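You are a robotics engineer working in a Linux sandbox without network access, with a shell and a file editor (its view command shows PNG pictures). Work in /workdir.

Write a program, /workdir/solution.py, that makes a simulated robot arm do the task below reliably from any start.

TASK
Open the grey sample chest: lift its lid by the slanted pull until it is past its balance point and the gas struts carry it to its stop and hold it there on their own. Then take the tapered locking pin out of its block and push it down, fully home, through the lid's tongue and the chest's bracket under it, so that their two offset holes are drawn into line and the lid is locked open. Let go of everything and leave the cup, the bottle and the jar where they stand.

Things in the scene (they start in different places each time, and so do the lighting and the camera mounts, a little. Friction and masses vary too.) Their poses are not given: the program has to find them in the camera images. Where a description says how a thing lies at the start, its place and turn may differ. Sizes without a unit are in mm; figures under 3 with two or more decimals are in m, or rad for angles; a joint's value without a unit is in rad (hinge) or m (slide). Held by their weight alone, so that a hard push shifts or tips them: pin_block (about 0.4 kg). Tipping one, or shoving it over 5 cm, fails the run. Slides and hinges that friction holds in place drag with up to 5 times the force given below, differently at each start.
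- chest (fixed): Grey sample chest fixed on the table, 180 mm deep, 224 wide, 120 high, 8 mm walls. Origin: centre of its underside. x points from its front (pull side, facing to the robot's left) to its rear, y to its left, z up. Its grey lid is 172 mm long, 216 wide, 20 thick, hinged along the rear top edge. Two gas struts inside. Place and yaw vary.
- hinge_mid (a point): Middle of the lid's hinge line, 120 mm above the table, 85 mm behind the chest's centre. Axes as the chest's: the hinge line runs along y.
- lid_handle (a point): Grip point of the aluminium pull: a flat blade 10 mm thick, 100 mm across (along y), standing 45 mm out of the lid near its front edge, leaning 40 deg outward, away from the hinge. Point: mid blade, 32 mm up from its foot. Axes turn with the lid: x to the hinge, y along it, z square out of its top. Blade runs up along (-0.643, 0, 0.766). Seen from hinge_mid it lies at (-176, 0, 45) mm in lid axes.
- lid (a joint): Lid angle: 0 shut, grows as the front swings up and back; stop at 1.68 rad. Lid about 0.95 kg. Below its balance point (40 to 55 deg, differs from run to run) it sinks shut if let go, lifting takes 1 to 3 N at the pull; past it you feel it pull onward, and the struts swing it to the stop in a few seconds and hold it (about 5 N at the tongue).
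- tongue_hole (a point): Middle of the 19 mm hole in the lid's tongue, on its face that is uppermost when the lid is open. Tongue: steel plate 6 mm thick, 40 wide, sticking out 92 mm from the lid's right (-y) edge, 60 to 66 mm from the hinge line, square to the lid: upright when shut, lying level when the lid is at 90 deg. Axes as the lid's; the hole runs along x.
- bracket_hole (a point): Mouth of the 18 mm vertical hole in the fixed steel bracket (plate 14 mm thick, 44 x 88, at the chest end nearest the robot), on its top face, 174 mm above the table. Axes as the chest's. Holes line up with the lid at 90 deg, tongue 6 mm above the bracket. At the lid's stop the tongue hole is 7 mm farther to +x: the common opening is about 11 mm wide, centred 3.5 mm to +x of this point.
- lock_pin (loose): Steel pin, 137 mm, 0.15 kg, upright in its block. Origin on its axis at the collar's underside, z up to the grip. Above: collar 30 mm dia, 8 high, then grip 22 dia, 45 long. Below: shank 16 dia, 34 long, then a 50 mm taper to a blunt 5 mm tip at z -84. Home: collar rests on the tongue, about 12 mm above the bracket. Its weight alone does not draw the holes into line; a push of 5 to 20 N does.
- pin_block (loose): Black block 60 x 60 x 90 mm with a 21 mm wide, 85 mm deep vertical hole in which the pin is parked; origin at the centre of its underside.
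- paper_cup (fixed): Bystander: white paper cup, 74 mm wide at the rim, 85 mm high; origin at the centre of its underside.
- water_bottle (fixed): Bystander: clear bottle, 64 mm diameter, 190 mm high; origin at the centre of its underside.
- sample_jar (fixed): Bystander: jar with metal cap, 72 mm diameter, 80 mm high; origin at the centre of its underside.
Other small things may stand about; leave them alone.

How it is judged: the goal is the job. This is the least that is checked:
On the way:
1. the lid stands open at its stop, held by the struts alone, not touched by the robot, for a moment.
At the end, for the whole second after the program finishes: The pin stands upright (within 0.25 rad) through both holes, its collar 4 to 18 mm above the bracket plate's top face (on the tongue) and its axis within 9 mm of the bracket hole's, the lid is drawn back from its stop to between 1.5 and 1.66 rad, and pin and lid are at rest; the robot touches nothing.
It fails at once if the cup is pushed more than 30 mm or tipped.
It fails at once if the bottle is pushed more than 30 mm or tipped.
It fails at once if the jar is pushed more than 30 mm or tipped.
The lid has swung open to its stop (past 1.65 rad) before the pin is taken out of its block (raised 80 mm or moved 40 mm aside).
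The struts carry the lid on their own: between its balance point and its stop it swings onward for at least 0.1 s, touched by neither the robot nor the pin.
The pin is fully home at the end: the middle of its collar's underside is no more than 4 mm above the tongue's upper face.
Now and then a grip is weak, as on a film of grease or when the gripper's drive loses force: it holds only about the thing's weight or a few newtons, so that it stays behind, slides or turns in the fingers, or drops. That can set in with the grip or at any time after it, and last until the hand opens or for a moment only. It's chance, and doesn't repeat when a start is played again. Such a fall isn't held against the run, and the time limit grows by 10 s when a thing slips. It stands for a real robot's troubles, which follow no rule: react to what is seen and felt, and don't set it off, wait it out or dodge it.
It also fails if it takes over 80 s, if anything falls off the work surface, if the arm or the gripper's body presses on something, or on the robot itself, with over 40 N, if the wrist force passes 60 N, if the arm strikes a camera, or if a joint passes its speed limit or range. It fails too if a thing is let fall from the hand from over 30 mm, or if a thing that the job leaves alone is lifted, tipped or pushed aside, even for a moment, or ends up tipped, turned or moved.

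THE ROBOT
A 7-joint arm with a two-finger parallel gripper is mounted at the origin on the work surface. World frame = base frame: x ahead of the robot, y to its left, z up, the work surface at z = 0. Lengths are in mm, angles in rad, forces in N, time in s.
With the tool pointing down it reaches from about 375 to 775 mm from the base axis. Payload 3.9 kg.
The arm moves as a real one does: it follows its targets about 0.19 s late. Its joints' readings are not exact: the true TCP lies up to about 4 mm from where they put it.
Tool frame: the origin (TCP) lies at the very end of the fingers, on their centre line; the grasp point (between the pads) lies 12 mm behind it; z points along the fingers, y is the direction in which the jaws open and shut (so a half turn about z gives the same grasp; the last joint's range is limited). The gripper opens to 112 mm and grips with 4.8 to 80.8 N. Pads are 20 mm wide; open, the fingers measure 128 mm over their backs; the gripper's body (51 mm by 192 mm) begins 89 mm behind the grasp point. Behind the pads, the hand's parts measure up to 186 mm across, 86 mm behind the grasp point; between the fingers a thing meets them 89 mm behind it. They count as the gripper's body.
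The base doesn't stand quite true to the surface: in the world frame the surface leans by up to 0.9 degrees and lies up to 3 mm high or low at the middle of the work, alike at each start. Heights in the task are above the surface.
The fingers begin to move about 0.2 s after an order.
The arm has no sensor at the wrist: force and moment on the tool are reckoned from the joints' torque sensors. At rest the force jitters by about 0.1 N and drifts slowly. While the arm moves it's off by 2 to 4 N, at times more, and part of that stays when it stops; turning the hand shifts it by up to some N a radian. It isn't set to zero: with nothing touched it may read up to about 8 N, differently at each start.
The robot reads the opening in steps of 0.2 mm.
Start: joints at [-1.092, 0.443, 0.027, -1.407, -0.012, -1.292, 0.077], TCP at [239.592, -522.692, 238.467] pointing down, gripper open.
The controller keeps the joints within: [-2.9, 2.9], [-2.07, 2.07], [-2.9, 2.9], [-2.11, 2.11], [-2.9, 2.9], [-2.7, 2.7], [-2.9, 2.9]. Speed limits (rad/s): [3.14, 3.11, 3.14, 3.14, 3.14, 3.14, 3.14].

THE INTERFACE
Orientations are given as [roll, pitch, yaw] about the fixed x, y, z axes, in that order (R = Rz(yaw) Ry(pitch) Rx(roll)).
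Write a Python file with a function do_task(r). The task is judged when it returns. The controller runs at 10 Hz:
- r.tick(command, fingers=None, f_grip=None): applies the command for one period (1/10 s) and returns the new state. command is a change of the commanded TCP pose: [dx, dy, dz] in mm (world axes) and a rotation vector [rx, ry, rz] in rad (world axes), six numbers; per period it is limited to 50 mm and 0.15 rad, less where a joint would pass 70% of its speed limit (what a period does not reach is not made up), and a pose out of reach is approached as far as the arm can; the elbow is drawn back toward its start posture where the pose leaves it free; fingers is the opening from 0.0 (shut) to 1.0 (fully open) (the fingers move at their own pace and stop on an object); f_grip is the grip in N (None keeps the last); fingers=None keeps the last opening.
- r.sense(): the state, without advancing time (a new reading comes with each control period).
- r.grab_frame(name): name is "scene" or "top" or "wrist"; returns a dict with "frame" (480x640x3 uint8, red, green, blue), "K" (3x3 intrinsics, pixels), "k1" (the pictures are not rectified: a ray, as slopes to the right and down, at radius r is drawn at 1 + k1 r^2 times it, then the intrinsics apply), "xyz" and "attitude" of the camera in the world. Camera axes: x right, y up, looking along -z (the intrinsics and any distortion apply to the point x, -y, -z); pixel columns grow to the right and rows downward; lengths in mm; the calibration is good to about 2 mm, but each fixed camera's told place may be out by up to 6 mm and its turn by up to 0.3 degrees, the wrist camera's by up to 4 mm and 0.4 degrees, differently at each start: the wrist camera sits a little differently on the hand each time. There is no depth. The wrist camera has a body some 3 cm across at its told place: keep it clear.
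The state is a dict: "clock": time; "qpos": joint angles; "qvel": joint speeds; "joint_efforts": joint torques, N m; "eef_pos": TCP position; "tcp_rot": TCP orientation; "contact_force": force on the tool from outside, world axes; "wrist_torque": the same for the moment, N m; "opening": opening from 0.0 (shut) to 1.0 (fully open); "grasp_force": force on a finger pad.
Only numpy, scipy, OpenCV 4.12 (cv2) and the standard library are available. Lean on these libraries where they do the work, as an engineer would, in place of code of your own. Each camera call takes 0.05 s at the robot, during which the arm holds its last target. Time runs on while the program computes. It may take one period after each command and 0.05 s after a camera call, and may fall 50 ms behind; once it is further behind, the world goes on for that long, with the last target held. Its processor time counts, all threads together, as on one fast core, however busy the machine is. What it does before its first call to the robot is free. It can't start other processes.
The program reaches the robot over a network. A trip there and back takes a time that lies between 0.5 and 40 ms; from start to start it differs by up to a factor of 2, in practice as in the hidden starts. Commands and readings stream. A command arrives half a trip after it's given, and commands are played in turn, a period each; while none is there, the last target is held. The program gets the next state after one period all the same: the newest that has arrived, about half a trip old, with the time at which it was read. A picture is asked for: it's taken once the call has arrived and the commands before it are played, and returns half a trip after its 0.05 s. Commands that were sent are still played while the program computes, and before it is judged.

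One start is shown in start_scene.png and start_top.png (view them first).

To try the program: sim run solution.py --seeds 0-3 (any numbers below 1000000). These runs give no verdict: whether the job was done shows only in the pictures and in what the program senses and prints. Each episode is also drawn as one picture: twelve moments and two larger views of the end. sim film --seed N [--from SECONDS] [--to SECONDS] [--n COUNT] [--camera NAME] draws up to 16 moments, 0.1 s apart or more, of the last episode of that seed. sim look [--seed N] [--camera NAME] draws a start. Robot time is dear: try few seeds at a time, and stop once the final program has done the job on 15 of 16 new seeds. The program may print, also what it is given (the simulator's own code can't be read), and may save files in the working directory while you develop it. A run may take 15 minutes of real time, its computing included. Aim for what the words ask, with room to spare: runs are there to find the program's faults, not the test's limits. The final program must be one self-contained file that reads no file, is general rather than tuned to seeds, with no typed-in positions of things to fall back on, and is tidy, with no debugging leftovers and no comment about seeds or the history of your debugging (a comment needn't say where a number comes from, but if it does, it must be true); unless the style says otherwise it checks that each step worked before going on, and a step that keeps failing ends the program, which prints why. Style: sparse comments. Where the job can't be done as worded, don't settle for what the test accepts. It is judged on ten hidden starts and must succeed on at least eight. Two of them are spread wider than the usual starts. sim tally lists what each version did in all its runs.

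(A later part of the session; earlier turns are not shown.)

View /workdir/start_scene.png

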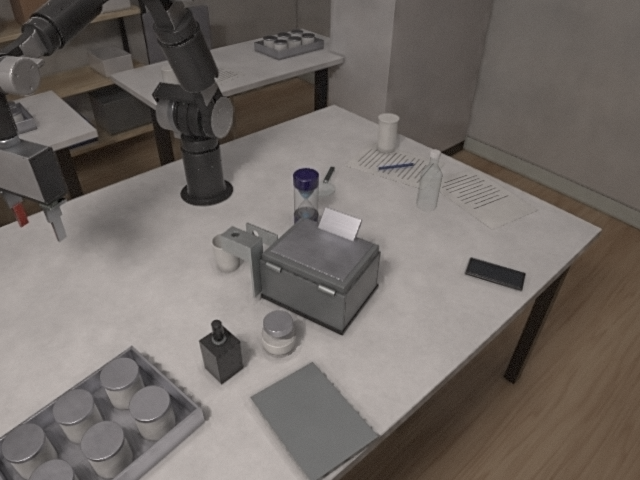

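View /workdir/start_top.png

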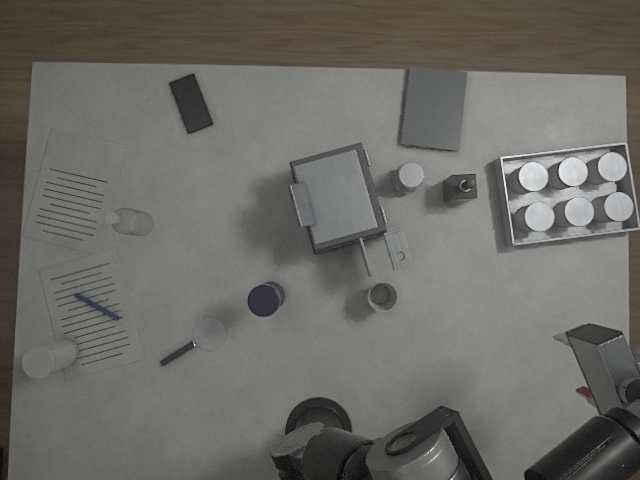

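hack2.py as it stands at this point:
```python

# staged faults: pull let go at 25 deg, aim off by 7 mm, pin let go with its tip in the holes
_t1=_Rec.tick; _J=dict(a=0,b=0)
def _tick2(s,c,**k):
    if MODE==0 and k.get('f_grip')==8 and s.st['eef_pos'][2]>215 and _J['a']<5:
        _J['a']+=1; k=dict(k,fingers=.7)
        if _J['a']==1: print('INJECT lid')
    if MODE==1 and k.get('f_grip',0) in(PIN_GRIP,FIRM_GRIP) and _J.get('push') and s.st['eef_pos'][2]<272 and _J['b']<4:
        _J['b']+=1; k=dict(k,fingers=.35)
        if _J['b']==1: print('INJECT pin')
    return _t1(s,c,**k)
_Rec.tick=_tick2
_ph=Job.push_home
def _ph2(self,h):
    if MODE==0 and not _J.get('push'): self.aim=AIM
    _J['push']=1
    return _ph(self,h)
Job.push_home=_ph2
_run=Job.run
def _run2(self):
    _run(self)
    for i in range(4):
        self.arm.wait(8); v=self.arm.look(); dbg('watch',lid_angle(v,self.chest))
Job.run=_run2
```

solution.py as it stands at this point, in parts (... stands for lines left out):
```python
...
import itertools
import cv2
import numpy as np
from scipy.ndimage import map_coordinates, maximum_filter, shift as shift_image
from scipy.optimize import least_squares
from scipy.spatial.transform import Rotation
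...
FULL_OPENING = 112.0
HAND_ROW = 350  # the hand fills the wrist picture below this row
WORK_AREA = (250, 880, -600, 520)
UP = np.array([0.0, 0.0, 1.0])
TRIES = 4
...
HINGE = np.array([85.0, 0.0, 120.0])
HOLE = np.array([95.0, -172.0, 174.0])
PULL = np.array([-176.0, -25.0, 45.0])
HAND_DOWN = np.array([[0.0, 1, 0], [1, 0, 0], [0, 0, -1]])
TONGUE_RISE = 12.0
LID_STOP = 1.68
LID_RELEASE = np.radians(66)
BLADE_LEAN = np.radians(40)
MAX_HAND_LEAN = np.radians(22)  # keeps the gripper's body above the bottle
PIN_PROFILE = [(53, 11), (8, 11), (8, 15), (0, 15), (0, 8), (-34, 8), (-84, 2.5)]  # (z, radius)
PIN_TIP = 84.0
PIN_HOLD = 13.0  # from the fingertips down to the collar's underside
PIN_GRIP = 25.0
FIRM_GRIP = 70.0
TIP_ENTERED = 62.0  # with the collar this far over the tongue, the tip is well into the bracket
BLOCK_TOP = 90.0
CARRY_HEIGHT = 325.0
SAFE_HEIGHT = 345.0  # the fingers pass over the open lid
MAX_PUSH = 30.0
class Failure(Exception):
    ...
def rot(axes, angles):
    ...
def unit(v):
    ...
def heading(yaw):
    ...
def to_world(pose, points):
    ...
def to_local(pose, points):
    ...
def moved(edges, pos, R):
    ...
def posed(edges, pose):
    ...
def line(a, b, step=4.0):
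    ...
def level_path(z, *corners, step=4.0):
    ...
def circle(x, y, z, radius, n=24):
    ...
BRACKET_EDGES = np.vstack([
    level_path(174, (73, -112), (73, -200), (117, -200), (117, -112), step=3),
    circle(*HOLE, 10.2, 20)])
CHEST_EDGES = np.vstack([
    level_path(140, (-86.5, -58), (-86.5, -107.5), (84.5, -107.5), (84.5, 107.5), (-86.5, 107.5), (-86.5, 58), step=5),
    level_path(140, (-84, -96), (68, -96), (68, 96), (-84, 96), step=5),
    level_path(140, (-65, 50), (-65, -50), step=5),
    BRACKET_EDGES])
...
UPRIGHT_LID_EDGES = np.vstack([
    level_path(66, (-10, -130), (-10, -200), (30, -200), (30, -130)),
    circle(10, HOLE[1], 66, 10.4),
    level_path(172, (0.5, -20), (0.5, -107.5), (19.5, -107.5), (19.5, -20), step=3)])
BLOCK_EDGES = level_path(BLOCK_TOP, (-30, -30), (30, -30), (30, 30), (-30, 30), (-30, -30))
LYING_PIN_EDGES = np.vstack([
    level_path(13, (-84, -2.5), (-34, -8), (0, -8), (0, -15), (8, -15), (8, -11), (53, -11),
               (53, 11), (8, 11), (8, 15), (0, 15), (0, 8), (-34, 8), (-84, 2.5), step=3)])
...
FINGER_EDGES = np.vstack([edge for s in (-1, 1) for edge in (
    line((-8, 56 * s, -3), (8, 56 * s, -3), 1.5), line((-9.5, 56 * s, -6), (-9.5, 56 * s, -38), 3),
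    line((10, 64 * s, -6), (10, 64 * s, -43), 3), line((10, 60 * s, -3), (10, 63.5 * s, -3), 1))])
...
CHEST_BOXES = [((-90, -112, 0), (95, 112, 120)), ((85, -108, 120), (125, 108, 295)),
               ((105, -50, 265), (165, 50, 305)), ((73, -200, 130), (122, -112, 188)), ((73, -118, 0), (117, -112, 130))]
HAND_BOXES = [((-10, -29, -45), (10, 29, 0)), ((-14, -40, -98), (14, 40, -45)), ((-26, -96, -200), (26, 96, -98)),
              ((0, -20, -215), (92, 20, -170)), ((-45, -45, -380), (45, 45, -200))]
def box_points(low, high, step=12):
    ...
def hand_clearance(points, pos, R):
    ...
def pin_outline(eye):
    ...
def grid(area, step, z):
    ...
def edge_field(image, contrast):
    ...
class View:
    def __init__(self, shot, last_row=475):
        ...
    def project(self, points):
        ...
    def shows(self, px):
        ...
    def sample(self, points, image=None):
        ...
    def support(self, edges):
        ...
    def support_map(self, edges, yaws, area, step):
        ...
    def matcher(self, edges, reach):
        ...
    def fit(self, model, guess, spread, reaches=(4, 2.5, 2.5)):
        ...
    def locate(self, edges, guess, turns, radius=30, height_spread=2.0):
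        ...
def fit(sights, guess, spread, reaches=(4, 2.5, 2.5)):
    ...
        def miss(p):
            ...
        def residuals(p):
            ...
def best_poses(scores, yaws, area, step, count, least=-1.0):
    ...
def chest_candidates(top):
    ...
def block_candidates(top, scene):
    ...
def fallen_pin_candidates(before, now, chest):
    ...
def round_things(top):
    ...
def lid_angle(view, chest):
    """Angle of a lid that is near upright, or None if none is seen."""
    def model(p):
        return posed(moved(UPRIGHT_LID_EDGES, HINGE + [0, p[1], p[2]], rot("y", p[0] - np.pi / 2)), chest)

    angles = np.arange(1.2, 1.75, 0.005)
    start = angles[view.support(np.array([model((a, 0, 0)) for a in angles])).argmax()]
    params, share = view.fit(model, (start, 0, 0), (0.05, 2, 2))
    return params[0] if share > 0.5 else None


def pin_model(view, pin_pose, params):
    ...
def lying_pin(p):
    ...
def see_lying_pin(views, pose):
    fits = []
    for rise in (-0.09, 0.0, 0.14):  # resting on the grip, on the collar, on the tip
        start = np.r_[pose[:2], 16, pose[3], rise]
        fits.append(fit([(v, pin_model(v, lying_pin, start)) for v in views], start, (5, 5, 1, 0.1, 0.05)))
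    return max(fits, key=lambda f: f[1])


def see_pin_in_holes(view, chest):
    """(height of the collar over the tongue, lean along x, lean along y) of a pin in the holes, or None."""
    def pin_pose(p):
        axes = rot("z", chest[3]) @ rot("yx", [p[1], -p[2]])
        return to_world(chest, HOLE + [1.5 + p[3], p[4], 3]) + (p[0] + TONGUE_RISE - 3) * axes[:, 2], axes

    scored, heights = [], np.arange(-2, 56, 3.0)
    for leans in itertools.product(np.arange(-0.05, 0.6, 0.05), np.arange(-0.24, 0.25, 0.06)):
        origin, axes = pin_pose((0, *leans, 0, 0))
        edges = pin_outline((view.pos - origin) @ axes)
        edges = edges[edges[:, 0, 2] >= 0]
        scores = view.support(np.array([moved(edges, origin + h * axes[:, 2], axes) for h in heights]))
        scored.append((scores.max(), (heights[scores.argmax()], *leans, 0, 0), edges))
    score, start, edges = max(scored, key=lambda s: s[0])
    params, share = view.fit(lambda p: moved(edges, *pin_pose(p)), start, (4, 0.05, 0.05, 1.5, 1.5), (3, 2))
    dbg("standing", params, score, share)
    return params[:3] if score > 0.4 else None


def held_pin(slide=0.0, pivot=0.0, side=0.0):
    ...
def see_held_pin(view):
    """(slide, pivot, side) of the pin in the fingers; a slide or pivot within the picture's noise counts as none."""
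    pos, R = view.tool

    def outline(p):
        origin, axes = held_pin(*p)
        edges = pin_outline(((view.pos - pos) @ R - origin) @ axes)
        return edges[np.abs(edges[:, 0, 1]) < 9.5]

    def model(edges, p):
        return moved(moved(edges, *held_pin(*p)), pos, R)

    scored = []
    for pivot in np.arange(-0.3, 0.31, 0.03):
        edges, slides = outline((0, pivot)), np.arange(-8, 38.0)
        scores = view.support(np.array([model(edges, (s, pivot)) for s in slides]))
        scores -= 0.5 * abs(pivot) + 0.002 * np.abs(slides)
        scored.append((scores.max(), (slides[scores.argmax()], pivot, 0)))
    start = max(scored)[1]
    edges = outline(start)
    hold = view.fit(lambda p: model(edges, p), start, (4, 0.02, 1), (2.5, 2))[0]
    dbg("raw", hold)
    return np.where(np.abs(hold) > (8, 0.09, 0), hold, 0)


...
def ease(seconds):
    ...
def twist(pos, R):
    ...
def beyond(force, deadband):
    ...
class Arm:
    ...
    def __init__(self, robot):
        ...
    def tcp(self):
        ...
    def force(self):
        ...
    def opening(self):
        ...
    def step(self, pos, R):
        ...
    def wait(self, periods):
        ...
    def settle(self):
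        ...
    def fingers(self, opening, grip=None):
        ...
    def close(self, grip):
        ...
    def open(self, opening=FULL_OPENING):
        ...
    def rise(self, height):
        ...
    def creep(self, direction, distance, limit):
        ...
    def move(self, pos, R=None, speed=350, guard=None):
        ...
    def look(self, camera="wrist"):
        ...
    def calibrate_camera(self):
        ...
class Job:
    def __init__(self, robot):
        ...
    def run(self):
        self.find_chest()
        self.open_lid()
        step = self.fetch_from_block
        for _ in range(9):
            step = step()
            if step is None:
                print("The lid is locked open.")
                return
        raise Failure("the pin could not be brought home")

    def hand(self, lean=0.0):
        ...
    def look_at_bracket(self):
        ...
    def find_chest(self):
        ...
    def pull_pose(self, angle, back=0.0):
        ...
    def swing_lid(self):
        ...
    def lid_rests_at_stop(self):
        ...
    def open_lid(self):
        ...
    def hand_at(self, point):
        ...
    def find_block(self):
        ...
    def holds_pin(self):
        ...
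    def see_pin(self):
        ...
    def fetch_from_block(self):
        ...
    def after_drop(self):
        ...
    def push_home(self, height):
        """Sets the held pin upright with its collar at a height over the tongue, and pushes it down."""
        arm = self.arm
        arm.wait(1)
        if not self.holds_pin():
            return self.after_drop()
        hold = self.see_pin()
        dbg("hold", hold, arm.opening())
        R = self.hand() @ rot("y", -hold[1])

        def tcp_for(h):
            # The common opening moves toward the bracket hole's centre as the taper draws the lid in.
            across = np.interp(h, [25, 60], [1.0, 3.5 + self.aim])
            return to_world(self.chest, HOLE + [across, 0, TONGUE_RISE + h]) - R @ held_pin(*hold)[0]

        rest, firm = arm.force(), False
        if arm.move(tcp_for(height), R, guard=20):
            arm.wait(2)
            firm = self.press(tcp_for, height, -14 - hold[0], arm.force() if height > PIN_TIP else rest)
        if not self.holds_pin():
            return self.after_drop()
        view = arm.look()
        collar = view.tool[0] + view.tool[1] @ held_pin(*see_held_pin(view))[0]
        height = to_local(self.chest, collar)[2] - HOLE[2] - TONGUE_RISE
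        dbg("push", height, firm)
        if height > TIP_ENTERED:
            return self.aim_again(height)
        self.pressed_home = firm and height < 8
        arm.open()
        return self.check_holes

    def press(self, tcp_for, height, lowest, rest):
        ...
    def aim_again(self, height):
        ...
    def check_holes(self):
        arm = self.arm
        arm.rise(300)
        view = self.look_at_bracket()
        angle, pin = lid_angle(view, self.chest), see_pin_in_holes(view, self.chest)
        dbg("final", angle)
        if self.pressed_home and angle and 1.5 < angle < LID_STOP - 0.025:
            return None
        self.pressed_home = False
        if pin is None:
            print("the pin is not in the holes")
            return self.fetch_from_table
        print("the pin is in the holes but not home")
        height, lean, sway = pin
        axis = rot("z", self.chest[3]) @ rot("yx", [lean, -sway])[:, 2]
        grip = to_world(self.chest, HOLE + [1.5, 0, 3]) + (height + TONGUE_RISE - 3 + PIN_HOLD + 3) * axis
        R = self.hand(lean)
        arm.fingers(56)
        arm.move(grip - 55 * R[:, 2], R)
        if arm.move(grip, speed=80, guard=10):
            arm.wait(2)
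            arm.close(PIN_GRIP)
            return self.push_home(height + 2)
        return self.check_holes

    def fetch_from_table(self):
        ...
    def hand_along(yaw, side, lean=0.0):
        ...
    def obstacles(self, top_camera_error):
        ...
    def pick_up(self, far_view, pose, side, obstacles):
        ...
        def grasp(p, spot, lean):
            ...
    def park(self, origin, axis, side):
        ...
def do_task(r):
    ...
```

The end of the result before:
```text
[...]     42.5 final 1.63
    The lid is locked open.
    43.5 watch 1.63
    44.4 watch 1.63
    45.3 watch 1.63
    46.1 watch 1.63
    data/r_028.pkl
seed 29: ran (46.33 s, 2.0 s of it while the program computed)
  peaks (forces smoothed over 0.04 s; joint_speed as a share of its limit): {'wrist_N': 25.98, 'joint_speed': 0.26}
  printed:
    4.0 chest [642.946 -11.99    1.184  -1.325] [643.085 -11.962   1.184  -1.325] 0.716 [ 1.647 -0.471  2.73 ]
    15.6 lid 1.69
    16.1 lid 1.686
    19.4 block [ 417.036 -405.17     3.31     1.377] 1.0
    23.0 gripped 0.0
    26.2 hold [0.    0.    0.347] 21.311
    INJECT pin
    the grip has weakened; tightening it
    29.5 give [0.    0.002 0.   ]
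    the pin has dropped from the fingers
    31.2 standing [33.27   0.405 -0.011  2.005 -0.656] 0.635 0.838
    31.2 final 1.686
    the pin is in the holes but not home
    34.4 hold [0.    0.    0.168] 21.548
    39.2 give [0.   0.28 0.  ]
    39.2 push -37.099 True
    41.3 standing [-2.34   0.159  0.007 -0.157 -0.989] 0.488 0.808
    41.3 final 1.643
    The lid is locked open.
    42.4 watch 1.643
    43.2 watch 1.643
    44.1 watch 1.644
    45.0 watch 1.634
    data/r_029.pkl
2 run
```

```bash
cd /workdir; python3 - <<'E'
s=open('solution.py').read()
def rep(a,b,n=1):
    global s
    assert s.count(a)==n,(s.count(a),a); s=s.replace(a,b)
rep('''        collar = view.tool[0] + view.tool[1] @ held_pin(*see_held_pin(view))[0]
        height = to_local(self.chest, collar)[2] - HOLE[2] - TONGUE_RISE
''','''        heights = [to_local(self.chest, view.tool[0] + view.tool[1] @ held_pin(*h)[0])[2] - HOLE[2] - TONGUE_RISE
                   for h in (see_held_pin(view), hold)]
        height = heights[0] if heights[0] > -8 else heights[1]
''')
rep('''        if self.pressed_home and angle and 1.5 < angle < LID_STOP - 0.025:
            return None
        self.pressed_home = False
        if pin is None:
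''','''        drawn_back = angle is not None and 1.5 < angle < LID_STOP - 0.025
        if self.pressed_home and drawn_back:
            return None
        self.pressed_home = False
        if pin is None and not drawn_back:
''')
rep("height, lean, sway = pin\n","height, lean, sway = (0, 0, 0) if pin is None else pin\n")
open('solution.py','w').write(s)
E
sed -i "s/_J\['a'\]<5/_J['a']<40/; s/_J\['a'\]+=1; k=dict(k,fingers=.7)/_J['a']+=1; k=dict(k,fingers=1.)/; s/range(4):/range(0):/" hack2.py; sed -i "s/if MODE==0 and k.get('f_grip')==8 and s.st\['eef_pos'\]\[2\]>215 and _J\['a'\]<40:/if MODE==0 and k.get('f_grip')==8 and (_J['a'] or s.st['eef_pos'][2]>165) and not _J.get('done'):/" hack2.py; sed -i "s/^    return _t1(s,c,\*\*k)/    if _J['a'] and k.get('f_grip')!=8: _J['done']=1\n    return _t1(s,c,**k)/" hack2.py; (cat solution.py rec.py hack2.py; echo "MODE=0;AIM=0") > dev.py; sim run dev.py --seeds 30 | grep -v -e ' raw '; cat solution.py
```

```text
seed 30: ran (49.4 s, 1.0 s of it while the program computed)
  peaks (forces smoothed over 0.04 s; joint_speed as a share of its limit): {'wrist_N': 29.0, 'joint_speed': 0.32}
  printed:
    3.5 chest [591.403  35.127   0.915  -1.139] [591.394  35.211   0.915  -1.139] 0.632 [ 1.627  0.155 -0.43 ]
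    INJECT lid
    14.9 lid None
    the lid sank shut again
    26.2 lid 1.687
    26.7 lid 1.686
    29.9 block [ 482.25  -393.065    2.429    0.811] 1.0
    33.7 gripped 0.0
    36.8 hold [0.    0.    0.092] 21.311
    45.6 give [ 0.    -0.044  0.   ]
    45.6 push -0.052 True
    47.8 standing [ 0.963  0.105  0.037  1.102 -1.136] 0.604 0.893
    47.8 final 1.641
    The lid is locked open.
    data/r_030.pkl
seed 30 drawn, picture: /workdir/pics/film_54_30.png
1 run
"""Opens the sample chest by its pull and locks the lid open with the tapered pin.

Lengths in mm, angles in rad, forces in N. The pose of a thing is (x, y, z, yaw).
A set of edges is an array of (point, unit tangent) pairs.
"""
import itertools

import cv2
import numpy as np
from scipy.ndimage import map_coordinates, maximum_filter, shift as shift_image
from scipy.optimize import least_squares
from scipy.spatial.transform import Rotation

cv2.setNumThreads(1)

FULL_OPENING = 112.0
HAND_ROW = 350  # the hand fills the wrist picture below this row
WORK_AREA = (250, 880, -600, 520)
UP = np.array([0.0, 0.0, 1.0])
TRIES = 4

# Chest axes, except PULL, which is in lid axes.
HINGE = np.array([85.0, 0.0, 120.0])
HOLE = np.array([95.0, -172.0, 174.0])
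PULL = np.array([-176.0, -25.0, 45.0])
HAND_DOWN = np.array([[0.0, 1, 0], [1, 0, 0], [0, 0, -1]])
TONGUE_RISE = 12.0
LID_STOP = 1.68
LID_RELEASE = np.radians(66)
BLADE_LEAN = np.radians(40)
MAX_HAND_LEAN = np.radians(22)  # keeps the gripper's body above the bottle

PIN_PROFILE = [(53, 11), (8, 11), (8, 15), (0, 15), (0, 8), (-34, 8), (-84, 2.5)]  # (z, radius)
PIN_TIP = 84.0
PIN_HOLD = 13.0  # from the fingertips down to the collar's underside
PIN_GRIP = 25.0
FIRM_GRIP = 70.0
TIP_ENTERED = 62.0  # with the collar this far over the tongue, the tip is well into the bracket
BLOCK_TOP = 90.0
CARRY_HEIGHT = 325.0
SAFE_HEIGHT = 345.0  # the fingers pass over the open lid
MAX_PUSH = 30.0


class Failure(Exception):
    pass


# ---------------------------------------------------------------- shapes

def rot(axes, angles):
    return Rotation.from_euler(axes, angles).as_matrix()


def unit(v):
    return v / np.linalg.norm(v, axis=-1, keepdims=True)


def heading(yaw):
    return np.array([np.cos(yaw), np.sin(yaw), 0.0])


def to_world(pose, points):
    return np.asarray(points, float) @ rot("z", pose[3]).T + pose[:3]


def to_local(pose, points):
    return (points - pose[:3]) @ rot("z", pose[3])


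def moved(edges, pos, R):
    return edges @ R.T + np.array([pos, (0, 0, 0)])


def posed(edges, pose):
    return moved(edges, pose[:3], rot("z", pose[3]))


def line(a, b, step=4.0):
    a, b = np.array(a, float), np.array(b, float)
    n = max(2, int(np.linalg.norm(b - a) / step))
    return np.stack([a + np.outer((np.arange(n) + 0.5) / n, b - a), np.tile(unit(b - a), (n, 1))], 1)


def level_path(z, *corners, step=4.0):
    return np.vstack([line((*a, z), (*b, z), step) for a, b in zip(corners, corners[1:])])


def circle(x, y, z, radius, n=24):
    a = np.arange(n) * 2 * np.pi / n
    c, s, o = np.cos(a), np.sin(a), np.zeros(n)
    return np.stack([np.c_[x + radius * c, y + radius * s, z + o], np.c_[-s, c, o]], 1)


BRACKET_EDGES = np.vstack([
    level_path(174, (73, -112), (73, -200), (117, -200), (117, -112), step=3),
    circle(*HOLE, 10.2, 20)])
CHEST_EDGES = np.vstack([
    level_path(140, (-86.5, -58), (-86.5, -107.5), (84.5, -107.5), (84.5, 107.5), (-86.5, 107.5), (-86.5, 58), step=5),
    level_path(140, (-84, -96), (68, -96), (68, 96), (-84, 96), step=5),
    level_path(140, (-65, 50), (-65, -50), step=5),
    BRACKET_EDGES])
# Tongue and front face of the lid when it stands upright, measured from the hinge.
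UPRIGHT_LID_EDGES = np.vstack([
    level_path(66, (-10, -130), (-10, -200), (30, -200), (30, -130)),
    circle(10, HOLE[1], 66, 10.4),
    level_path(172, (0.5, -20), (0.5, -107.5), (19.5, -107.5), (19.5, -20), step=3)])
BLOCK_EDGES = level_path(BLOCK_TOP, (-30, -30), (30, -30), (30, 30), (-30, 30), (-30, -30))
LYING_PIN_EDGES = np.vstack([
    level_path(13, (-84, -2.5), (-34, -8), (0, -8), (0, -15), (8, -15), (8, -11), (53, -11),
               (53, 11), (8, 11), (8, 15), (0, 15), (0, 8), (-34, 8), (-84, 2.5), step=3)])
# The open fingers, in tool axes.
FINGER_EDGES = np.vstack([edge for s in (-1, 1) for edge in (
    line((-8, 56 * s, -3), (8, 56 * s, -3), 1.5), line((-9.5, 56 * s, -6), (-9.5, 56 * s, -38), 3),
    line((10, 64 * s, -6), (10, 64 * s, -43), 3), line((10, 60 * s, -3), (10, 63.5 * s, -3), 1))])
# Boxes as (lowest corner, highest corner): the open chest in its axes, the half-open hand in tool axes.
CHEST_BOXES = [((-90, -112, 0), (95, 112, 120)), ((85, -108, 120), (125, 108, 295)),
               ((105, -50, 265), (165, 50, 305)), ((73, -200, 130), (122, -112, 188)), ((73, -118, 0), (117, -112, 130))]
HAND_BOXES = [((-10, -29, -45), (10, 29, 0)), ((-14, -40, -98), (14, 40, -45)), ((-26, -96, -200), (26, 96, -98)),
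              ((0, -20, -215), (92, 20, -170)), ((-45, -45, -380), (45, 45, -200))]


def box_points(low, high, step=12):
    axes = [np.linspace(a, b, int((b - a) / step) + 2) for a, b in zip(low, high)]
    points = np.stack(np.meshgrid(*axes), -1).reshape(-1, 3)
    return points[((points == low) | (points == high)).any(1)]


def hand_clearance(points, pos, R):
    """Least distance from points to the hand while it comes straight down to pos."""
    points = points[np.linalg.norm((points - pos)[:, :2], axis=1) < 220]
    local = (points - pos - np.arange(0, 300, 30)[:, None, None] * UP) @ R
    return min(np.linalg.norm(local - np.clip(local, low, high), axis=-1).min(initial=99) for low, high in HAND_BOXES)


def pin_outline(eye):
    """The pin's edges that can be seen from the point eye, all in the pin's axes."""
    side = unit(np.array([-eye[1], eye[0], 0]))
    parts = [circle(0, 0, 53, 10.5, 36), circle(0, 0, 8, 14.7, 48), circle(0, 0, -84, 2.5, 10)]
    for (z0, r0), (z1, r1) in zip(PIN_PROFILE, PIN_PROFILE[1:]):
        if z0 != z1:
            parts += [line(s * r0 * side + z0 * UP, s * r1 * side + z1 * UP, 3) for s in (-1, 1)]
    edges = np.vstack(parts)
    sight = edges[:, :1] + np.arange(3, 140, 2)[:, None] * unit(eye - edges[:, :1])
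    z, radius = np.array(PIN_PROFILE[::-1]).T
    hidden = np.hypot(sight[..., 0], sight[..., 1]) < np.interp(sight[..., 2], z, radius, 0, 0) - 0.6
    return edges[~hidden.any(1)]


# ---------------------------------------------------------------- vision

def grid(area, step, z):
    x, y = np.meshgrid(np.arange(area[0], area[1], step), np.arange(area[2], area[3], step))
    return np.stack([x, y, np.full(x.shape, z)], -1).astype(float)


def edge_field(image, contrast):
    """Complex image: its phase is twice an edge's direction, its size saturates at 1."""
    g = cv2.Sobel(image, -1, 1, 0) + 1j * cv2.Sobel(image, -1, 0, 1)
    return -g * g / (np.abs(g) ** 2 + contrast ** 2)


class View:
    def __init__(self, shot, last_row=475):
        self.image = np.log(cv2.cvtColor(shot["frame"], cv2.COLOR_RGB2GRAY).astype(np.float32) + 20)
        self.smooth = cv2.GaussianBlur(self.image, (0, 0), 0.8)
        self.field = edge_field(self.smooth, 0.25)
        self.K, self.k1 = np.array(shot["K"]), shot["k1"]
        self.pos = np.array(shot["xyz"], float)
        self.R = rot("xyz", shot["attitude"]) @ np.diag([1.0, -1.0, -1.0])
        self.corner = np.array([635, last_row])

    def project(self, points):
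        c = (points - self.pos) @ self.R
        u = c[..., :2] / c[..., 2:]
        u = u * (1 + self.k1 * np.minimum((u * u).sum(-1, keepdims=True), 2.0))
        return u * np.diag(self.K)[:2] + self.K[:2, 2]

    def shows(self, px):
        return ((px > 4) & (px < self.corner)).all(-1)

    def sample(self, points, image=None):
        px = self.project(points).astype(np.float32)
        image = self.image if image is None else image
        return cv2.remap(image, px[..., 0], px[..., 1], cv2.INTER_LINEAR, borderMode=cv2.BORDER_REPLICATE)

    def support(self, edges):
        """Agreement, from -1 to 1, of one or many sets of edges with the picture."""
        px = self.project(edges[..., 0, :])
        along = (self.project(edges.sum(-2)) - px) @ [1, 1j]
        cell = np.clip(np.rint(px), 0, self.corner).astype(int)
        agreement = (self.field[cell[..., 1], cell[..., 0]] * np.exp(-2j * np.angle(along))).real
        return (agreement * self.shows(px)).mean(-1)

    def support_map(self, edges, yaws, area, step):
        """Agreement of level edges with the picture, for each yaw and each place in an area."""
        half = int(np.linalg.norm(edges[:, 0, :2], axis=1).max() / step) + 2
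        scores = np.zeros((len(yaws), *grid(area, step, 0).shape[:2]), np.float32)
        for z in np.unique(edges[:, 0, 2]):
            field = edge_field(self.sample(grid(area, step, z)), 0.2)
            channels = [cv2.GaussianBlur(c.astype(np.float32), (0, 0), 0.7) for c in (field.real, field.imag)]
            for score, yaw in zip(scores, yaws):
                turned = edges[edges[:, 0, 2] == z] @ rot("z", yaw).T
                col, row = (np.rint(turned[:, 0, :2] / step).astype(int) + half).T
                twice = 2 * np.arctan2(turned[:, 1, 1], turned[:, 1, 0])
                for channel, weight in zip(channels, (np.cos(twice), np.sin(twice))):
                    kernel = np.zeros((2 * half + 1,) * 2, np.float32)
                    np.add.at(kernel, (row, col), weight)
                    score += cv2.filter2D(channel, -1, kernel, borderType=cv2.BORDER_CONSTANT)
        return scores / len(edges)

    def matcher(self, edges, reach):
        """Finds the picture's edge beside each given one: returns miss(edges) in pixels, and weights."""
        px = self.project(edges[:, 0])
        along = unit(self.project(edges.sum(1)) - px)
        normal = along[:, ::-1] * [1, -1]
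        shifts = np.arange(-reach - 1, reach + 1.01, 0.25)
        across = px[:, None] + shifts[:, None] * normal[:, None]
        profile = sum(map_coordinates(self.smooth, (across + k * along[:, None]).T[::-1], order=1, mode="nearest").T
                      for k in (-1, 0, 1)) / 3
        slope, shifts = np.abs(profile[:, 8:] - profile[:, :-8]), shifts[4:-4]
        pick = (slope * np.exp(-0.5 * (shifts / reach) ** 2)).argmax(1)
        weight = np.minimum(slope[np.arange(len(px)), pick] / 0.12, 1)
        target, seen = px + shifts[pick, None] * normal, self.shows(px)
        return lambda e: ((self.project(e[:, 0]) - target) * normal).sum(1)[seen], weight[seen]

    def fit(self, model, guess, spread, reaches=(4, 2.5, 2.5)):
        return fit([(self, model)], guess, spread, reaches)

    def locate(self, edges, guess, turns, radius=30, height_spread=2.0):
        """Pose of a thing that stands within radius of the guess, and the share of edges that match."""
        shifts = grid((-radius, radius + 1) * 2, 2, 0).reshape(-1, 3)
        offsets = np.stack([shifts, 0 * shifts], 1)[:, None]
        scores = np.array([self.support(posed(edges[::2], guess + [0, 0, 0, turn]) + offsets) for turn in turns])
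        turn, shift = np.unravel_index(scores.argmax(), scores.shape)
        return self.fit(lambda pose: posed(edges, pose), guess + [*shifts[shift], turns[turn]], (20, 20, height_spread, 0.2))


def fit(sights, guess, spread, reaches=(4, 2.5, 2.5)):
    """Parameters that lay model(parameters) on the picture's edges for each (view, model), and the share that match."""
    guess, spread = np.array(guess, float), np.array(spread, float)
    params = guess
    for reach in reaches:
        matchers = [view.matcher(model(params), reach) for view, model in sights]
        weight = np.concatenate([w for _, w in matchers])

        def miss(p):
            return np.concatenate([distance(model(p)) for (distance, _), (_, model) in zip(matchers, sights)])

        def residuals(p):
            r = miss(p) * weight / (reach / 4)
            return np.r_[reach / 4 * np.sign(r) * np.sqrt(np.log1p(r * r)), (p - guess) / spread]

        params = least_squares(residuals, params, x_scale=spread, max_nfev=10).x
    matched = (np.abs(miss(params)) < 1.2) & (weight > 0.4)
    return params, matched.sum() / max(len(weight), sum(len(model(params)) for _, model in sights) / 2)


def best_poses(scores, yaws, area, step, count, least=-1.0):
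    best, poses = scores.max(0), []
    while len(poses) < count and best.max() > least:
        row, col = np.unravel_index(best.argmax(), best.shape)
        poses.append(np.array([area[0] + col * step, area[2] + row * step, 0, yaws[scores[:, row, col].argmax()]]))
        cv2.circle(best, (int(col), int(row)), int(65 / step), -9.0, -1)
    return poses


def chest_candidates(top):
    yaws = np.radians(np.arange(-140, -14, 2.5))
    return best_poses(top.support_map(CHEST_EDGES, yaws, WORK_AREA, 3), yaws, WORK_AREA, 3, 2)


def block_candidates(top, scene):
    """Dark squares of the block's size that both fixed cameras see."""
    yaws = np.radians(np.arange(0, 90, 7.5))
    scores = top.support_map(BLOCK_EDGES, yaws, WORK_AREA, 3)
    scores += 0.5 * maximum_filter(scene.support_map(BLOCK_EDGES, yaws, WORK_AREA, 3), (1, 9, 9))
    for view in (top, scene):
        light = view.sample(grid(WORK_AREA, 3, 75))
        scores += 0.5 * np.minimum(cv2.blur(light, (61, 61)) - cv2.blur(light, (15, 15)), 0.6)
    return best_poses(scores, yaws, WORK_AREA, 3, 3)


def fallen_pin_candidates(before, now, chest):
    """Pin shapes with a dark grip that have appeared in the top picture, away from the chest."""
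    area, step, yaws = (280, 800, -560, 350), 2.5, np.radians(np.arange(0, 360, 5))
    scores = now.support_map(LYING_PIN_EDGES, yaws, area, step)
    scores -= 0.7 * np.maximum(before.support_map(LYING_PIN_EDGES, yaws, area, step), 0)
    table = grid(area, step, 13)
    change = before.sample(table) - now.sample(table)
    darker = np.clip(cv2.blur(change, (5, 5)) - cv2.blur(change, (31, 31)), 0, 0.5)
    for score, yaw in zip(scores, yaws):
        score += shift_image(darker, -30 / step * heading(yaw)[1::-1], order=0)
    outline = now.project(to_world(chest, np.vstack([box_points(*box, step=300) for box in CHEST_BOXES[:3]])))
    hidden = cv2.fillConvexPoly(np.zeros_like(now.image), cv2.convexHull(outline.astype(np.int32)), 1)
    hidden = cv2.dilate(hidden, np.ones((15, 15)))
    scores[:, now.sample(table, hidden) > 0] = -1
    return best_poses(scores, yaws, area, step, 2, least=0.5)


def round_things(top):
    """Poses of the cup, the jars and their like."""
    scores = np.max([top.support_map(circle(0, 0, 83, r, 48), [0], WORK_AREA, 2) for r in range(31, 40, 2)], 0)
    return best_poses(scores, [0], WORK_AREA, 2, 14, least=0.37)
< truncated lines 325-585 >
...cate(CHEST_EDGES, self.chest, np.arange(-3, 4) * 0.015)
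            if share > 0.5:
                self.chest = view.fit(lambda p: posed(BRACKET_EDGES, p), pose, (0.7, 0.7, 1e-3, 1e-5), (2, 2))[0]
                dbg("chest", self.chest, pose, share, self.arm.mount_error)
                return
        raise Failure("the chest was not found")

    def pull_pose(self, angle, back=0.0):
        R = self.hand(max(angle - BLADE_LEAN, -MAX_HAND_LEAN))
        return to_world(self.chest, HINGE + rot("y", angle) @ PULL) + (11 - back) * R[:, 2], R

    def swing_lid(self):
        """Takes the pull past the balance point, or as far as the grip holds, and lets go."""
        arm = self.arm
        arm.fingers(56)
        arm.move(*self.pull_pose(0, back=70))
        arm.settle()
        if arm.move(*self.pull_pose(0), speed=120, guard=15):
            arm.wait(2)
            rest, give = arm.force(), np.zeros(3)
            arm.close(8)
            for angle in LID_RELEASE * ease(3.2):
                if arm.opening() < 5:
                    print("lost the pull")
                    break
                # Yield along the hinge and the radius, where the lid cannot follow.
                radius = rot("z", self.chest[3]) @ rot("y", angle) @ unit(PULL * [1, 0, 1])
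                for axis in (arm.R[:, 0], radius):
                    give += 0.04 * axis * beyond((arm.force() - rest) @ axis, 4)
                pos, R = self.pull_pose(angle)
                arm.step(pos + give, R)
            arm.wait(2)
        arm.open(56)
        arm.move(arm.pos - 62 * arm.R[:, 2] - 40 * arm.R[:, 0])
        arm.rise(SAFE_HEIGHT - 5)
        arm.move(to_world(self.chest, [*HOLE[:2], SAFE_HEIGHT]), self.hand())
        arm.fingers(FULL_OPENING)

    def lid_rests_at_stop(self):
        view, before = self.look_at_bracket(), None
        for _ in range(20):
            angle = lid_angle(view, self.chest)
            dbg("lid", angle)
            if angle is None and view.fit(lambda p: posed(CHEST_EDGES, p), self.chest, (2, 2, 2, 0.01))[1] > 0.55:
                return False
            if angle and before and angle > LID_STOP - 0.03 and abs(angle - before) < 0.005:
                return True
            before = angle
            self.arm.wait(4)
            view = self.arm.look()
        raise Failure("the lid is neither shut nor at its stop")

    def open_lid(self):
        for _ in range(TRIES):
            self.swing_lid()
            if self.lid_rests_at_stop():
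                return
            print("the lid sank shut again")
        raise Failure("the lid could not be opened")

    def hand_at(self, point):
        """Hand pointing down at a point, turned if its body would otherwise come near the open lid."""
        x, y, _ = to_local(self.chest, point)
        return rot("z", -np.pi / 2 if x < 290 and y > -160 else 0) @ self.hand()

    def find_block(self):
        arm = self.arm
        arm.fingers(FULL_OPENING)
        for guess in self.blocks:
            above = to_world(guess, 185 * UP)
            R = self.hand_at(above)
            if np.linalg.norm((arm.pos - above)[:2]) > 40:
                arm.rise(300)
                arm.move(above + 130 * UP, R)
            arm.move(above - 15 * R[:, 0], R)
            arm.settle()
            self.block, share = arm.look().locate(BLOCK_EDGES, guess, np.arange(-3, 4) * 0.06)
            dbg("block", self.block, share)
            if share > 0.65:
                self.blocks = [self.block]
                return
        raise Failure("the pin's block was not found")

    def holds_pin(self):
        return 17 < self.arm.opening() < 26

    def see_pin(self):
        return see_held_pin(self.arm.look())

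    # Each of the steps below returns the one that is to follow, or None when the job is done.

    def fetch_from_block(self):
        arm = self.arm
        self.find_block()
        grip = to_world(self.block, (BLOCK_TOP + PIN_HOLD) * UP)
        arm.fingers(50)
        arm.move(grip + 55 * UP)
        if not arm.move(grip, speed=80, guard=12):
            print("the fingers met something on the way to the pin")
            return self.fetch_from_block
        arm.wait(3)
        if arm.close(PIN_GRIP) < 10:
            print("the pin is not in its block")
            arm.open()
            return self.fetch_from_table
        arm.move(grip + 45 * UP)
        arm.wait(1)
        slide = self.see_pin()[0]
        dbg("gripped", slide)
        if not self.holds_pin() or slide > 0 or arm.state["grasp_force"] < 0.5 * PIN_GRIP:
            print("the grip on the pin is weak; taking it again")
            if self.holds_pin():
                arm.move(grip + (slide + 10) * UP, speed=50, guard=10)
            arm.open()
            return self.fetch_from_block
        arm.rise(CARRY_HEIGHT)
        x, y, _ = to_local(self.chest, arm.pos)
        if self.holds_pin() and y > -120:
            arm.move(to_world(self.chest, [x, HOLE[1], CARRY_HEIGHT]))
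        if self.holds_pin():
            arm.move(to_world(self.chest, [HOLE[0] + 3.5, HOLE[1], CARRY_HEIGHT]), self.hand())
        return self.push_home(PIN_TIP + 9)

    def after_drop(self):
        print("the pin has dropped from the fingers")
        self.arm.fingers(FULL_OPENING)
        for place, step in ((self.block[:3], self.fetch_from_block), (to_world(self.chest, HOLE), self.check_holes)):
            if np.linalg.norm((self.arm.last_held_at - place)[:2]) < 35:
                self.arm.wait(4)
                return step
        return self.fetch_from_table

    def push_home(self, height):
        """Sets the held pin upright with its collar at a height over the tongue, and pushes it down."""
        arm = self.arm
        arm.wait(1)
        if not self.holds_pin():
            return self.after_drop()
        hold = self.see_pin()
        dbg("hold", hold, arm.opening())
        R = self.hand() @ rot("y", -hold[1])

        def tcp_for(h):
            # The common opening moves toward the bracket hole's centre as the taper draws the lid in.
            across = np.interp(h, [25, 60], [1.0, 3.5 + self.aim])
            return to_world(self.chest, HOLE + [across, 0, TONGUE_RISE + h]) - R @ held_pin(*hold)[0]

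        rest, firm = arm.force(), False
        if arm.move(tcp_for(height), R, guard=20):
            arm.wait(2)
            firm = self.press(tcp_for, height, -14 - hold[0], arm.force() if height > PIN_TIP else rest)
        if not self.holds_pin():
            return self.after_drop()
        view = arm.look()
        heights = [to_local(self.chest, view.tool[0] + view.tool[1] @ held_pin(*h)[0])[2] - HOLE[2] - TONGUE_RISE
                   for h in (see_held_pin(view), hold)]
        height = heights[0] if heights[0] > -8 else heights[1]
        dbg("push", height, firm)
        if height > TIP_ENTERED:
            return self.aim_again(height)
        self.pressed_home = firm and height < 8
        arm.open()
        return self.check_holes

    def press(self, tcp_for, height, lowest, rest):
        """Goes down along tcp_for(height), yielding sideways, until stopped; returns whether it was."""
        arm, give, stalled = self.arm, np.zeros(3), 0
        while height > lowest and stalled < 3 and self.holds_pin():
            felt = arm.force() - rest
            limit = 12 if height > TIP_ENTERED else MAX_PUSH
            pace = np.interp(height, [8, 14, 55, TIP_ENTERED], [0.7, 1.8, 1.8, 1.3])
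            if felt[2] > limit:
                height += np.clip(arm.tcp()[0][2] - arm.pos[2] - 0.08 * limit, 0, 2.5)
            else:
                height -= pace * np.interp(felt[2], [4, limit], [1, 0.25])
            stalled += felt[2] > 0.8 * limit
            give[:2] += 0.04 * beyond(felt[:2], 4)
            arm.step(tcp_for(height) + give, arm.R)
        arm.step(np.r_[arm.pos[:2], arm.tcp()[0][2]], arm.R)
        dbg("give", give)
        return stalled >= 3

    def aim_again(self, height):
        """The tip stood on the tongue, which lies to the rear of the opening, or on the bracket."""
        print("the tip missed the opening")
        self.aim += 2.5 if height > PIN_TIP - 6 else -2.5
        self.arm.move(self.arm.pos + 25 * UP)
        return lambda: self.push_home(PIN_TIP + 9)

    def check_holes(self):
        arm = self.arm
        arm.rise(300)
        view = self.look_at_bracket()
        angle, pin = lid_angle(view, self.chest), see_pin_in_holes(view, self.chest)
        dbg("final", angle)
        drawn_back = angle is not None and 1.5 < angle < LID_STOP - 0.025
        if self.pressed_home and drawn_back:
            return None
        self.pressed_home = False
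        if pin is None and not drawn_back:
            print("the pin is not in the holes")
            return self.fetch_from_table
        print("the pin is in the holes but not home")
        height, lean, sway = (0, 0, 0) if pin is None else pin
        axis = rot("z", self.chest[3]) @ rot("yx", [lean, -sway])[:, 2]
        grip = to_world(self.chest, HOLE + [1.5, 0, 3]) + (height + TONGUE_RISE - 3 + PIN_HOLD + 3) * axis
        R = self.hand(lean)
        arm.fingers(56)
        arm.move(grip - 55 * R[:, 2], R)
        if arm.move(grip, speed=80, guard=10):
            arm.wait(2)
            arm.close(PIN_GRIP)
            return self.push_home(height + 2)
        return self.check_holes

    def fetch_from_table(self):
        """Finds the fallen pin and stands it in its block again."""
        arm = self.arm
        arm.fingers(FULL_OPENING)
        arm.rise(300)
        arm.move(self.start_pose[0] + 60 * UP, self.start_pose[1], speed=450)
        arm.wait(2)
        top = arm.look("top")
        was, now = (view.locate(BLOCK_EDGES, self.block, np.arange(-6, 7) * 0.13, 44, 0.1)[0]
                    for view in (self.start_top, top))
        self.block = np.r_[self.block[:2] + (now - was)[:2], self.block[2], now[3]]
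        self.blocks = [self.block]
        for guess in fallen_pin_candidates(self.start_top, top, self.chest):
            # The camera goes on the grip's side unless the last joint cannot turn that far.
            side = 1 if heading(guess[3]) @ unit(guess[:3]) > -0.6 else -1
            R = self.hand_along(guess[3], side)
            away = np.sign(R[:, 1] @ (guess - self.chest)[:3]) * R[:, 1]
            arm.move(guess[:3] + 90 * away - 20 * R[:, 0] + SAFE_HEIGHT * UP, R, speed=450)
            arm.settle()
            view = arm.look()
            pose, share = view.locate(LYING_PIN_EDGES, guess, np.arange(-4, 5) * 0.03, height_spread=0.1)
            dbg("lying", guess, pose, share)
            if share > 0.55:
                hold = self.pick_up(view, pose, side, self.obstacles((pose - guess)[:3] * [1, 1, 0]))
                return self.park(*hold, side) if hold else self.fetch_from_table
        if self.searched_in_vain:
            raise Failure("the fallen pin was not found")
        self.searched_in_vain = True
        return self.fetch_from_block

    @staticmethod
    def hand_along(yaw, side, lean=0.0):
        """Hand over a lying pin, leaning toward its grip; the camera is on the grip's side (1) or the tip's (-1)."""
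        return rot("yz", [lean, yaw]) @ np.diag([side, -side, -1.0])

    def obstacles(self, top_camera_error):
        """Points on the surfaces that the hand has to keep clear of."""
        points = [to_world(self.chest, box_points(*box)) for box in CHEST_BOXES]
        points.append(to_world(self.block, box_points((-30, -30, 0), (30, 30, BLOCK_TOP))))
        for pose in round_things(self.start_top):
            centre = pose[:3] + top_camera_error
            if np.linalg.norm((centre - self.block[:3])[:2]) > 50:
                # Those on the pull's side may be as tall as the bottle.
                height = 190 if to_local(self.chest, centre)[0] < 40 else 85
                points += [circle(*centre[:2], z, 37)[:, 0] for z in np.arange(height, 0, -20)]
        return np.vstack(points)

    def pick_up(self, far_view, pose, side, obstacles):
        """Grips the lying pin and lifts it; returns its origin and axis in the tool frame, or None."""
        arm = self.arm

        def grasp(p, spot, lean):
            return np.r_[p[:2], 0] + spot * heading(p[3]) + 5 * UP, self.hand_along(p[3], side, lean)

        # With the camera on the tip's side, only a leaning hand keeps it off the table when parking.
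        options = list(itertools.product((30, 40, 22), (0.35, 0.17, 0.0) if side == 1 else (0.35,)))
        room = [min(hand_clearance(obstacles, *grasp(pose, *option)), 8) for option in options]
        dbg("room", np.array(room))
        if max(room) < 2:
            raise Failure("the fallen pin lies too close to other things to be gripped")
        choice = options[int(np.argmax(room))]
        pos, R = grasp(pose, *choice)
        arm.fingers(42)
        arm.move(np.r_[pos[:2], SAFE_HEIGHT - 20], R)
        if not arm.move(pos + 140 * UP, guard=15):
            return None
        arm.settle()
        pin, share = see_lying_pin([far_view, arm.look()], pose)
        dbg("lying2", pin, share)
        pos, R = grasp(pin, *choice)
        arm.move(pos + 100 * UP, R)
        if not arm.move(pos + 13 * UP, speed=120, guard=12):
            return None
        arm.wait(2)
        arm.creep(-UP, 22, 7)
        arm.close(40)
        pos, R = arm.tcp()
        origin, axes = lying_pin(pin)
        dbg("picked", pos, arm.opening())
        if not self.holds_pin():
            arm.open(42)
        arm.rise(SAFE_HEIGHT)
        in_plane = np.array([1, 0, 1])
        return ((origin - pos) @ R * in_plane, unit(axes[:, 2] @ R * in_plane)) if self.holds_pin() else None

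    def park(self, origin, axis, side):
        """Swings the hand sideways until the pin hangs upright, and lowers it into the block."""
        arm = self.arm
        yaw = np.arctan2(self.block[1], self.block[0]) + np.pi / 2
        R = self.hand_along(yaw, side, -np.arctan2(side * axis[0], -axis[2]))
        half_turned = self.hand_along(yaw - 0.8 * side, side)
        arm.move(to_world(self.block, SAFE_HEIGHT * UP), half_turned)
        for offset in (0, 7, -7):
            seat = to_world(self.block, BLOCK_TOP * UP) + offset * heading(yaw) - R @ origin
            arm.move(seat + (PIN_TIP + 25) * UP, R)
            arm.settle()
            arm.move(seat + (PIN_TIP + 7) * UP)
            arm.wait(1)
            if not self.holds_pin():
                return self.fetch_from_table
            if not arm.creep(-UP, 20, 7):
                arm.move(seat + 18 * UP - 0.5 * offset * heading(yaw), speed=70, guard=10)
                arm.wait(1)
                arm.open(56)
                arm.move(arm.pos - 50 * R[:, 2] + 50 * UP)
                arm.move(to_world(self.block, 240 * UP), half_turned)
                return self.fetch_from_block
        raise Failure("the pin could not be stood in its block")


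def do_task(r):
    try:
        Job(r).run()
    except Failure as failure:
        print("Giving up:", failure)
```

```bash
cd /workdir; cp solution.py with_dbg.py; python3 - <<'E'
import re
s=open('solution.py').read()
def rep(a,b,n=1):
    global s
    assert s.count(a)==n,(s.count(a),a); s=s.replace(a,b)
rep('''                arm.move(grip + (slide + 10) * UP, speed=50, guard=10)
''','''                arm.move(grip + (slide + 10) * UP, speed=50, guard=10)
                arm.creep(-UP, slide, 8)
''')
rep('''        height = heights[0] if heights[0] > -8 else heights[1]
        dbg("push", height, firm)
        if height > TIP_ENTERED:
            return self.aim_again(height)
        self.pressed_home = firm and height < 8
''','''        if max(heights) > TIP_ENTERED:
            return self.aim_again(max(heights))
        self.pressed_home = firm and min(np.abs(heights)) < 8
''')
rep("The tip stood on the tongue, which lies to the rear of the opening, or on the bracket.","The tip stood high, on the tongue in front of the opening, or lower, on the bracket behind it.")
rep("        self.corner = np.array([635, last_row])\n","        self.corner = np.array([635, last_row])\n        self.tool = None  # for a wrist picture, the hand's pose when it was taken\n")
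rep("if share > 0.5:\n                self.chest","if share > CHEST_MATCH:\n                self.chest")
rep("(2, 2, 2, 0.01))[1] > 0.55","(2, 2, 2, 0.01))[1] > CHEST_MATCH")
rep("TRIES = 4\n","CHEST_MATCH = 0.45  # share of the shut chest's edges that a wrist picture must show\n")
rep("range(TRIES)","range(3)")
rep('''LYING_PIN_EDGES = np.vstack([
    level_path(13, (-84, -2.5), (-34, -8), (0, -8), (0, -15), (8, -15), (8, -11), (53, -11),
               (53, 11), (8, 11), (8, 15), (0, 15), (0, 8), (-34, 8), (-84, 2.5), step=3)])''','''LYING_PIN_EDGES = level_path(13, *[(z, -radius) for z, radius in PIN_PROFILE[::-1]], *PIN_PROFILE, step=3)''')
rep('''    params, share = view.fit(lambda p: moved(edges, *pin_pose(p)), start, (4, 0.05, 0.05, 1.5, 1.5), (3, 2))
''','''    params, _ = view.fit(lambda p: moved(edges, *pin_pose(p)), start, (4, 0.05, 0.05, 1.5, 1.5), (3, 2))
''')
rep("    return max(fits, key=lambda f: f[1])\n","    return max(fits, key=lambda f: f[1])[0]\n")
rep("pin, share = see_lying_pin","pin = see_lying_pin")
rep('''        return self.fit(lambda pose: posed(edges, pose), guess + [*shifts[shift], turns[turn]], (20, 20, height_spread, 0.2))''','''        start = guess + [*shifts[shift], turns[turn]]
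        return self.fit(lambda pose: posed(edges, pose), start, (20, 20, height_spread, 0.2))''')
rep('''CHEST_BOXES = [((-90, -112, 0), (95, 112, 120)), ((85, -108, 120), (125, 108, 295)),
               ((105, -50, 265), (165, 50, 305)), ((73''','''CHEST_BOXES = [((-90, -112, 0), (95, 112, 120)), ((85, -108, 120), (125, 108, 295)), ((105, -50, 265), (165, 50, 305)),
               ((73''')
rep('''print("lost the pull")''','''print("the pull has slipped from the fingers")''')
rep('''        if self.pressed_home and drawn_back:
''','''        if self.pressed_home and drawn_back:
            print(f"The pin is home and the lid is locked open at {angle:.2f} rad.")
''')
rep('''                print("The lid is locked open.")
''','')
s=re.sub(r'(?m)^ *dbg\(.*\n','',s)
open('solution.py','w').write(s)
E
awk 'length>120' solution.py; cat > t11.py <<'E'
import pickle,glob,numpy as np
np.set_printoptions(suppress=True,precision=2,linewidth=200)
src=open('solution.py').read().replace("return params[0] if share > 0.5 else None","return params[0],share").replace("    start = max(scored)[1]","    SC.append(scored);start = max(scored)[1]")
G={'SC':[]};exec(src,G);globals().update(G)
class Rb:
    def __init__(s,f): s.f=f
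    def sense(s): return s.f['state']
    def grab_frame(s,n): return s.f
out=[];sl=[]
for p in sorted(glob.glob('data/r_*'))[1:]:
    F,L,M=pickle.load(open(p,'rb'));rb=Rb(F[2]);a=Arm(rb);a.calibrate_camera()
    c=chest_candidates(View(F[0]))[0];rb.f=F[3];v=a.look();ch,sh=v.locate(CHEST_EDGES,c,np.arange(-3,4)*.015)
    ls=lid_angle(v,ch);rb.f=F[4];v=a.look();lo=lid_angle(v,ch);so=v.fit(lambda p:posed(CHEST_EDGES,p),ch,(2,2,2,.01))[1]
    out.append([sh,ls[1],lo[1],so,lo[0],*(ch-c)[:2]])
    for f in F:
        if f['name']=='wrist' and 20<f['state']['opening']*112<22 and f['state']['tcp_rot'][0]**2>9:
            rb.f=f;h=see_held_pin(a.look())
            if h[:2].any(): print(p,f['state']['eef_pos'][2].round(),h)
            sl.append(h)
out=np.array(out)[:-1];print('chest|shut, lid|shut, lid|open, chest|open, angle, dx dy');print(out.min(0),out.max(0),len(sl),sep='\n')
E
python3 t11.py
```

```text
            if angle is None and view.fit(lambda p: posed(CHEST_EDGES, p), self.chest, (2, 2, 2, 0.01))[1] > CHEST_MATCH:
data/r_002.pkl 199.0 [ 0.   -0.11  0.37]
data/r_010.pkl 106.0 [ 0.   -0.16 -0.01]
data/r_011.pkl 200.0 [ 0.   -0.12  0.1 ]
data/r_013.pkl 201.0 [ 0.   -0.09  0.51]
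data/r_015.pkl 204.0 [ 0.   -0.09  0.53]
data/r_019.pkl 214.0 [12.73  0.    0.31]
data/r_025.pkl 149.0 [ 0.   -0.17  0.19]
data/r_025.pkl 201.0 [ 0.   -0.14  0.52]
data/r_029.pkl 202.0 [40.39 -0.21 -0.21]
chest|shut, lid|shut, lid|open, chest|open, angle, dx dy
[ 0.65  0.38  0.61  0.36  1.66 -7.31 -4.82]
[0.9  0.65 0.89 0.54 1.69 6.94 8.62]
98
```

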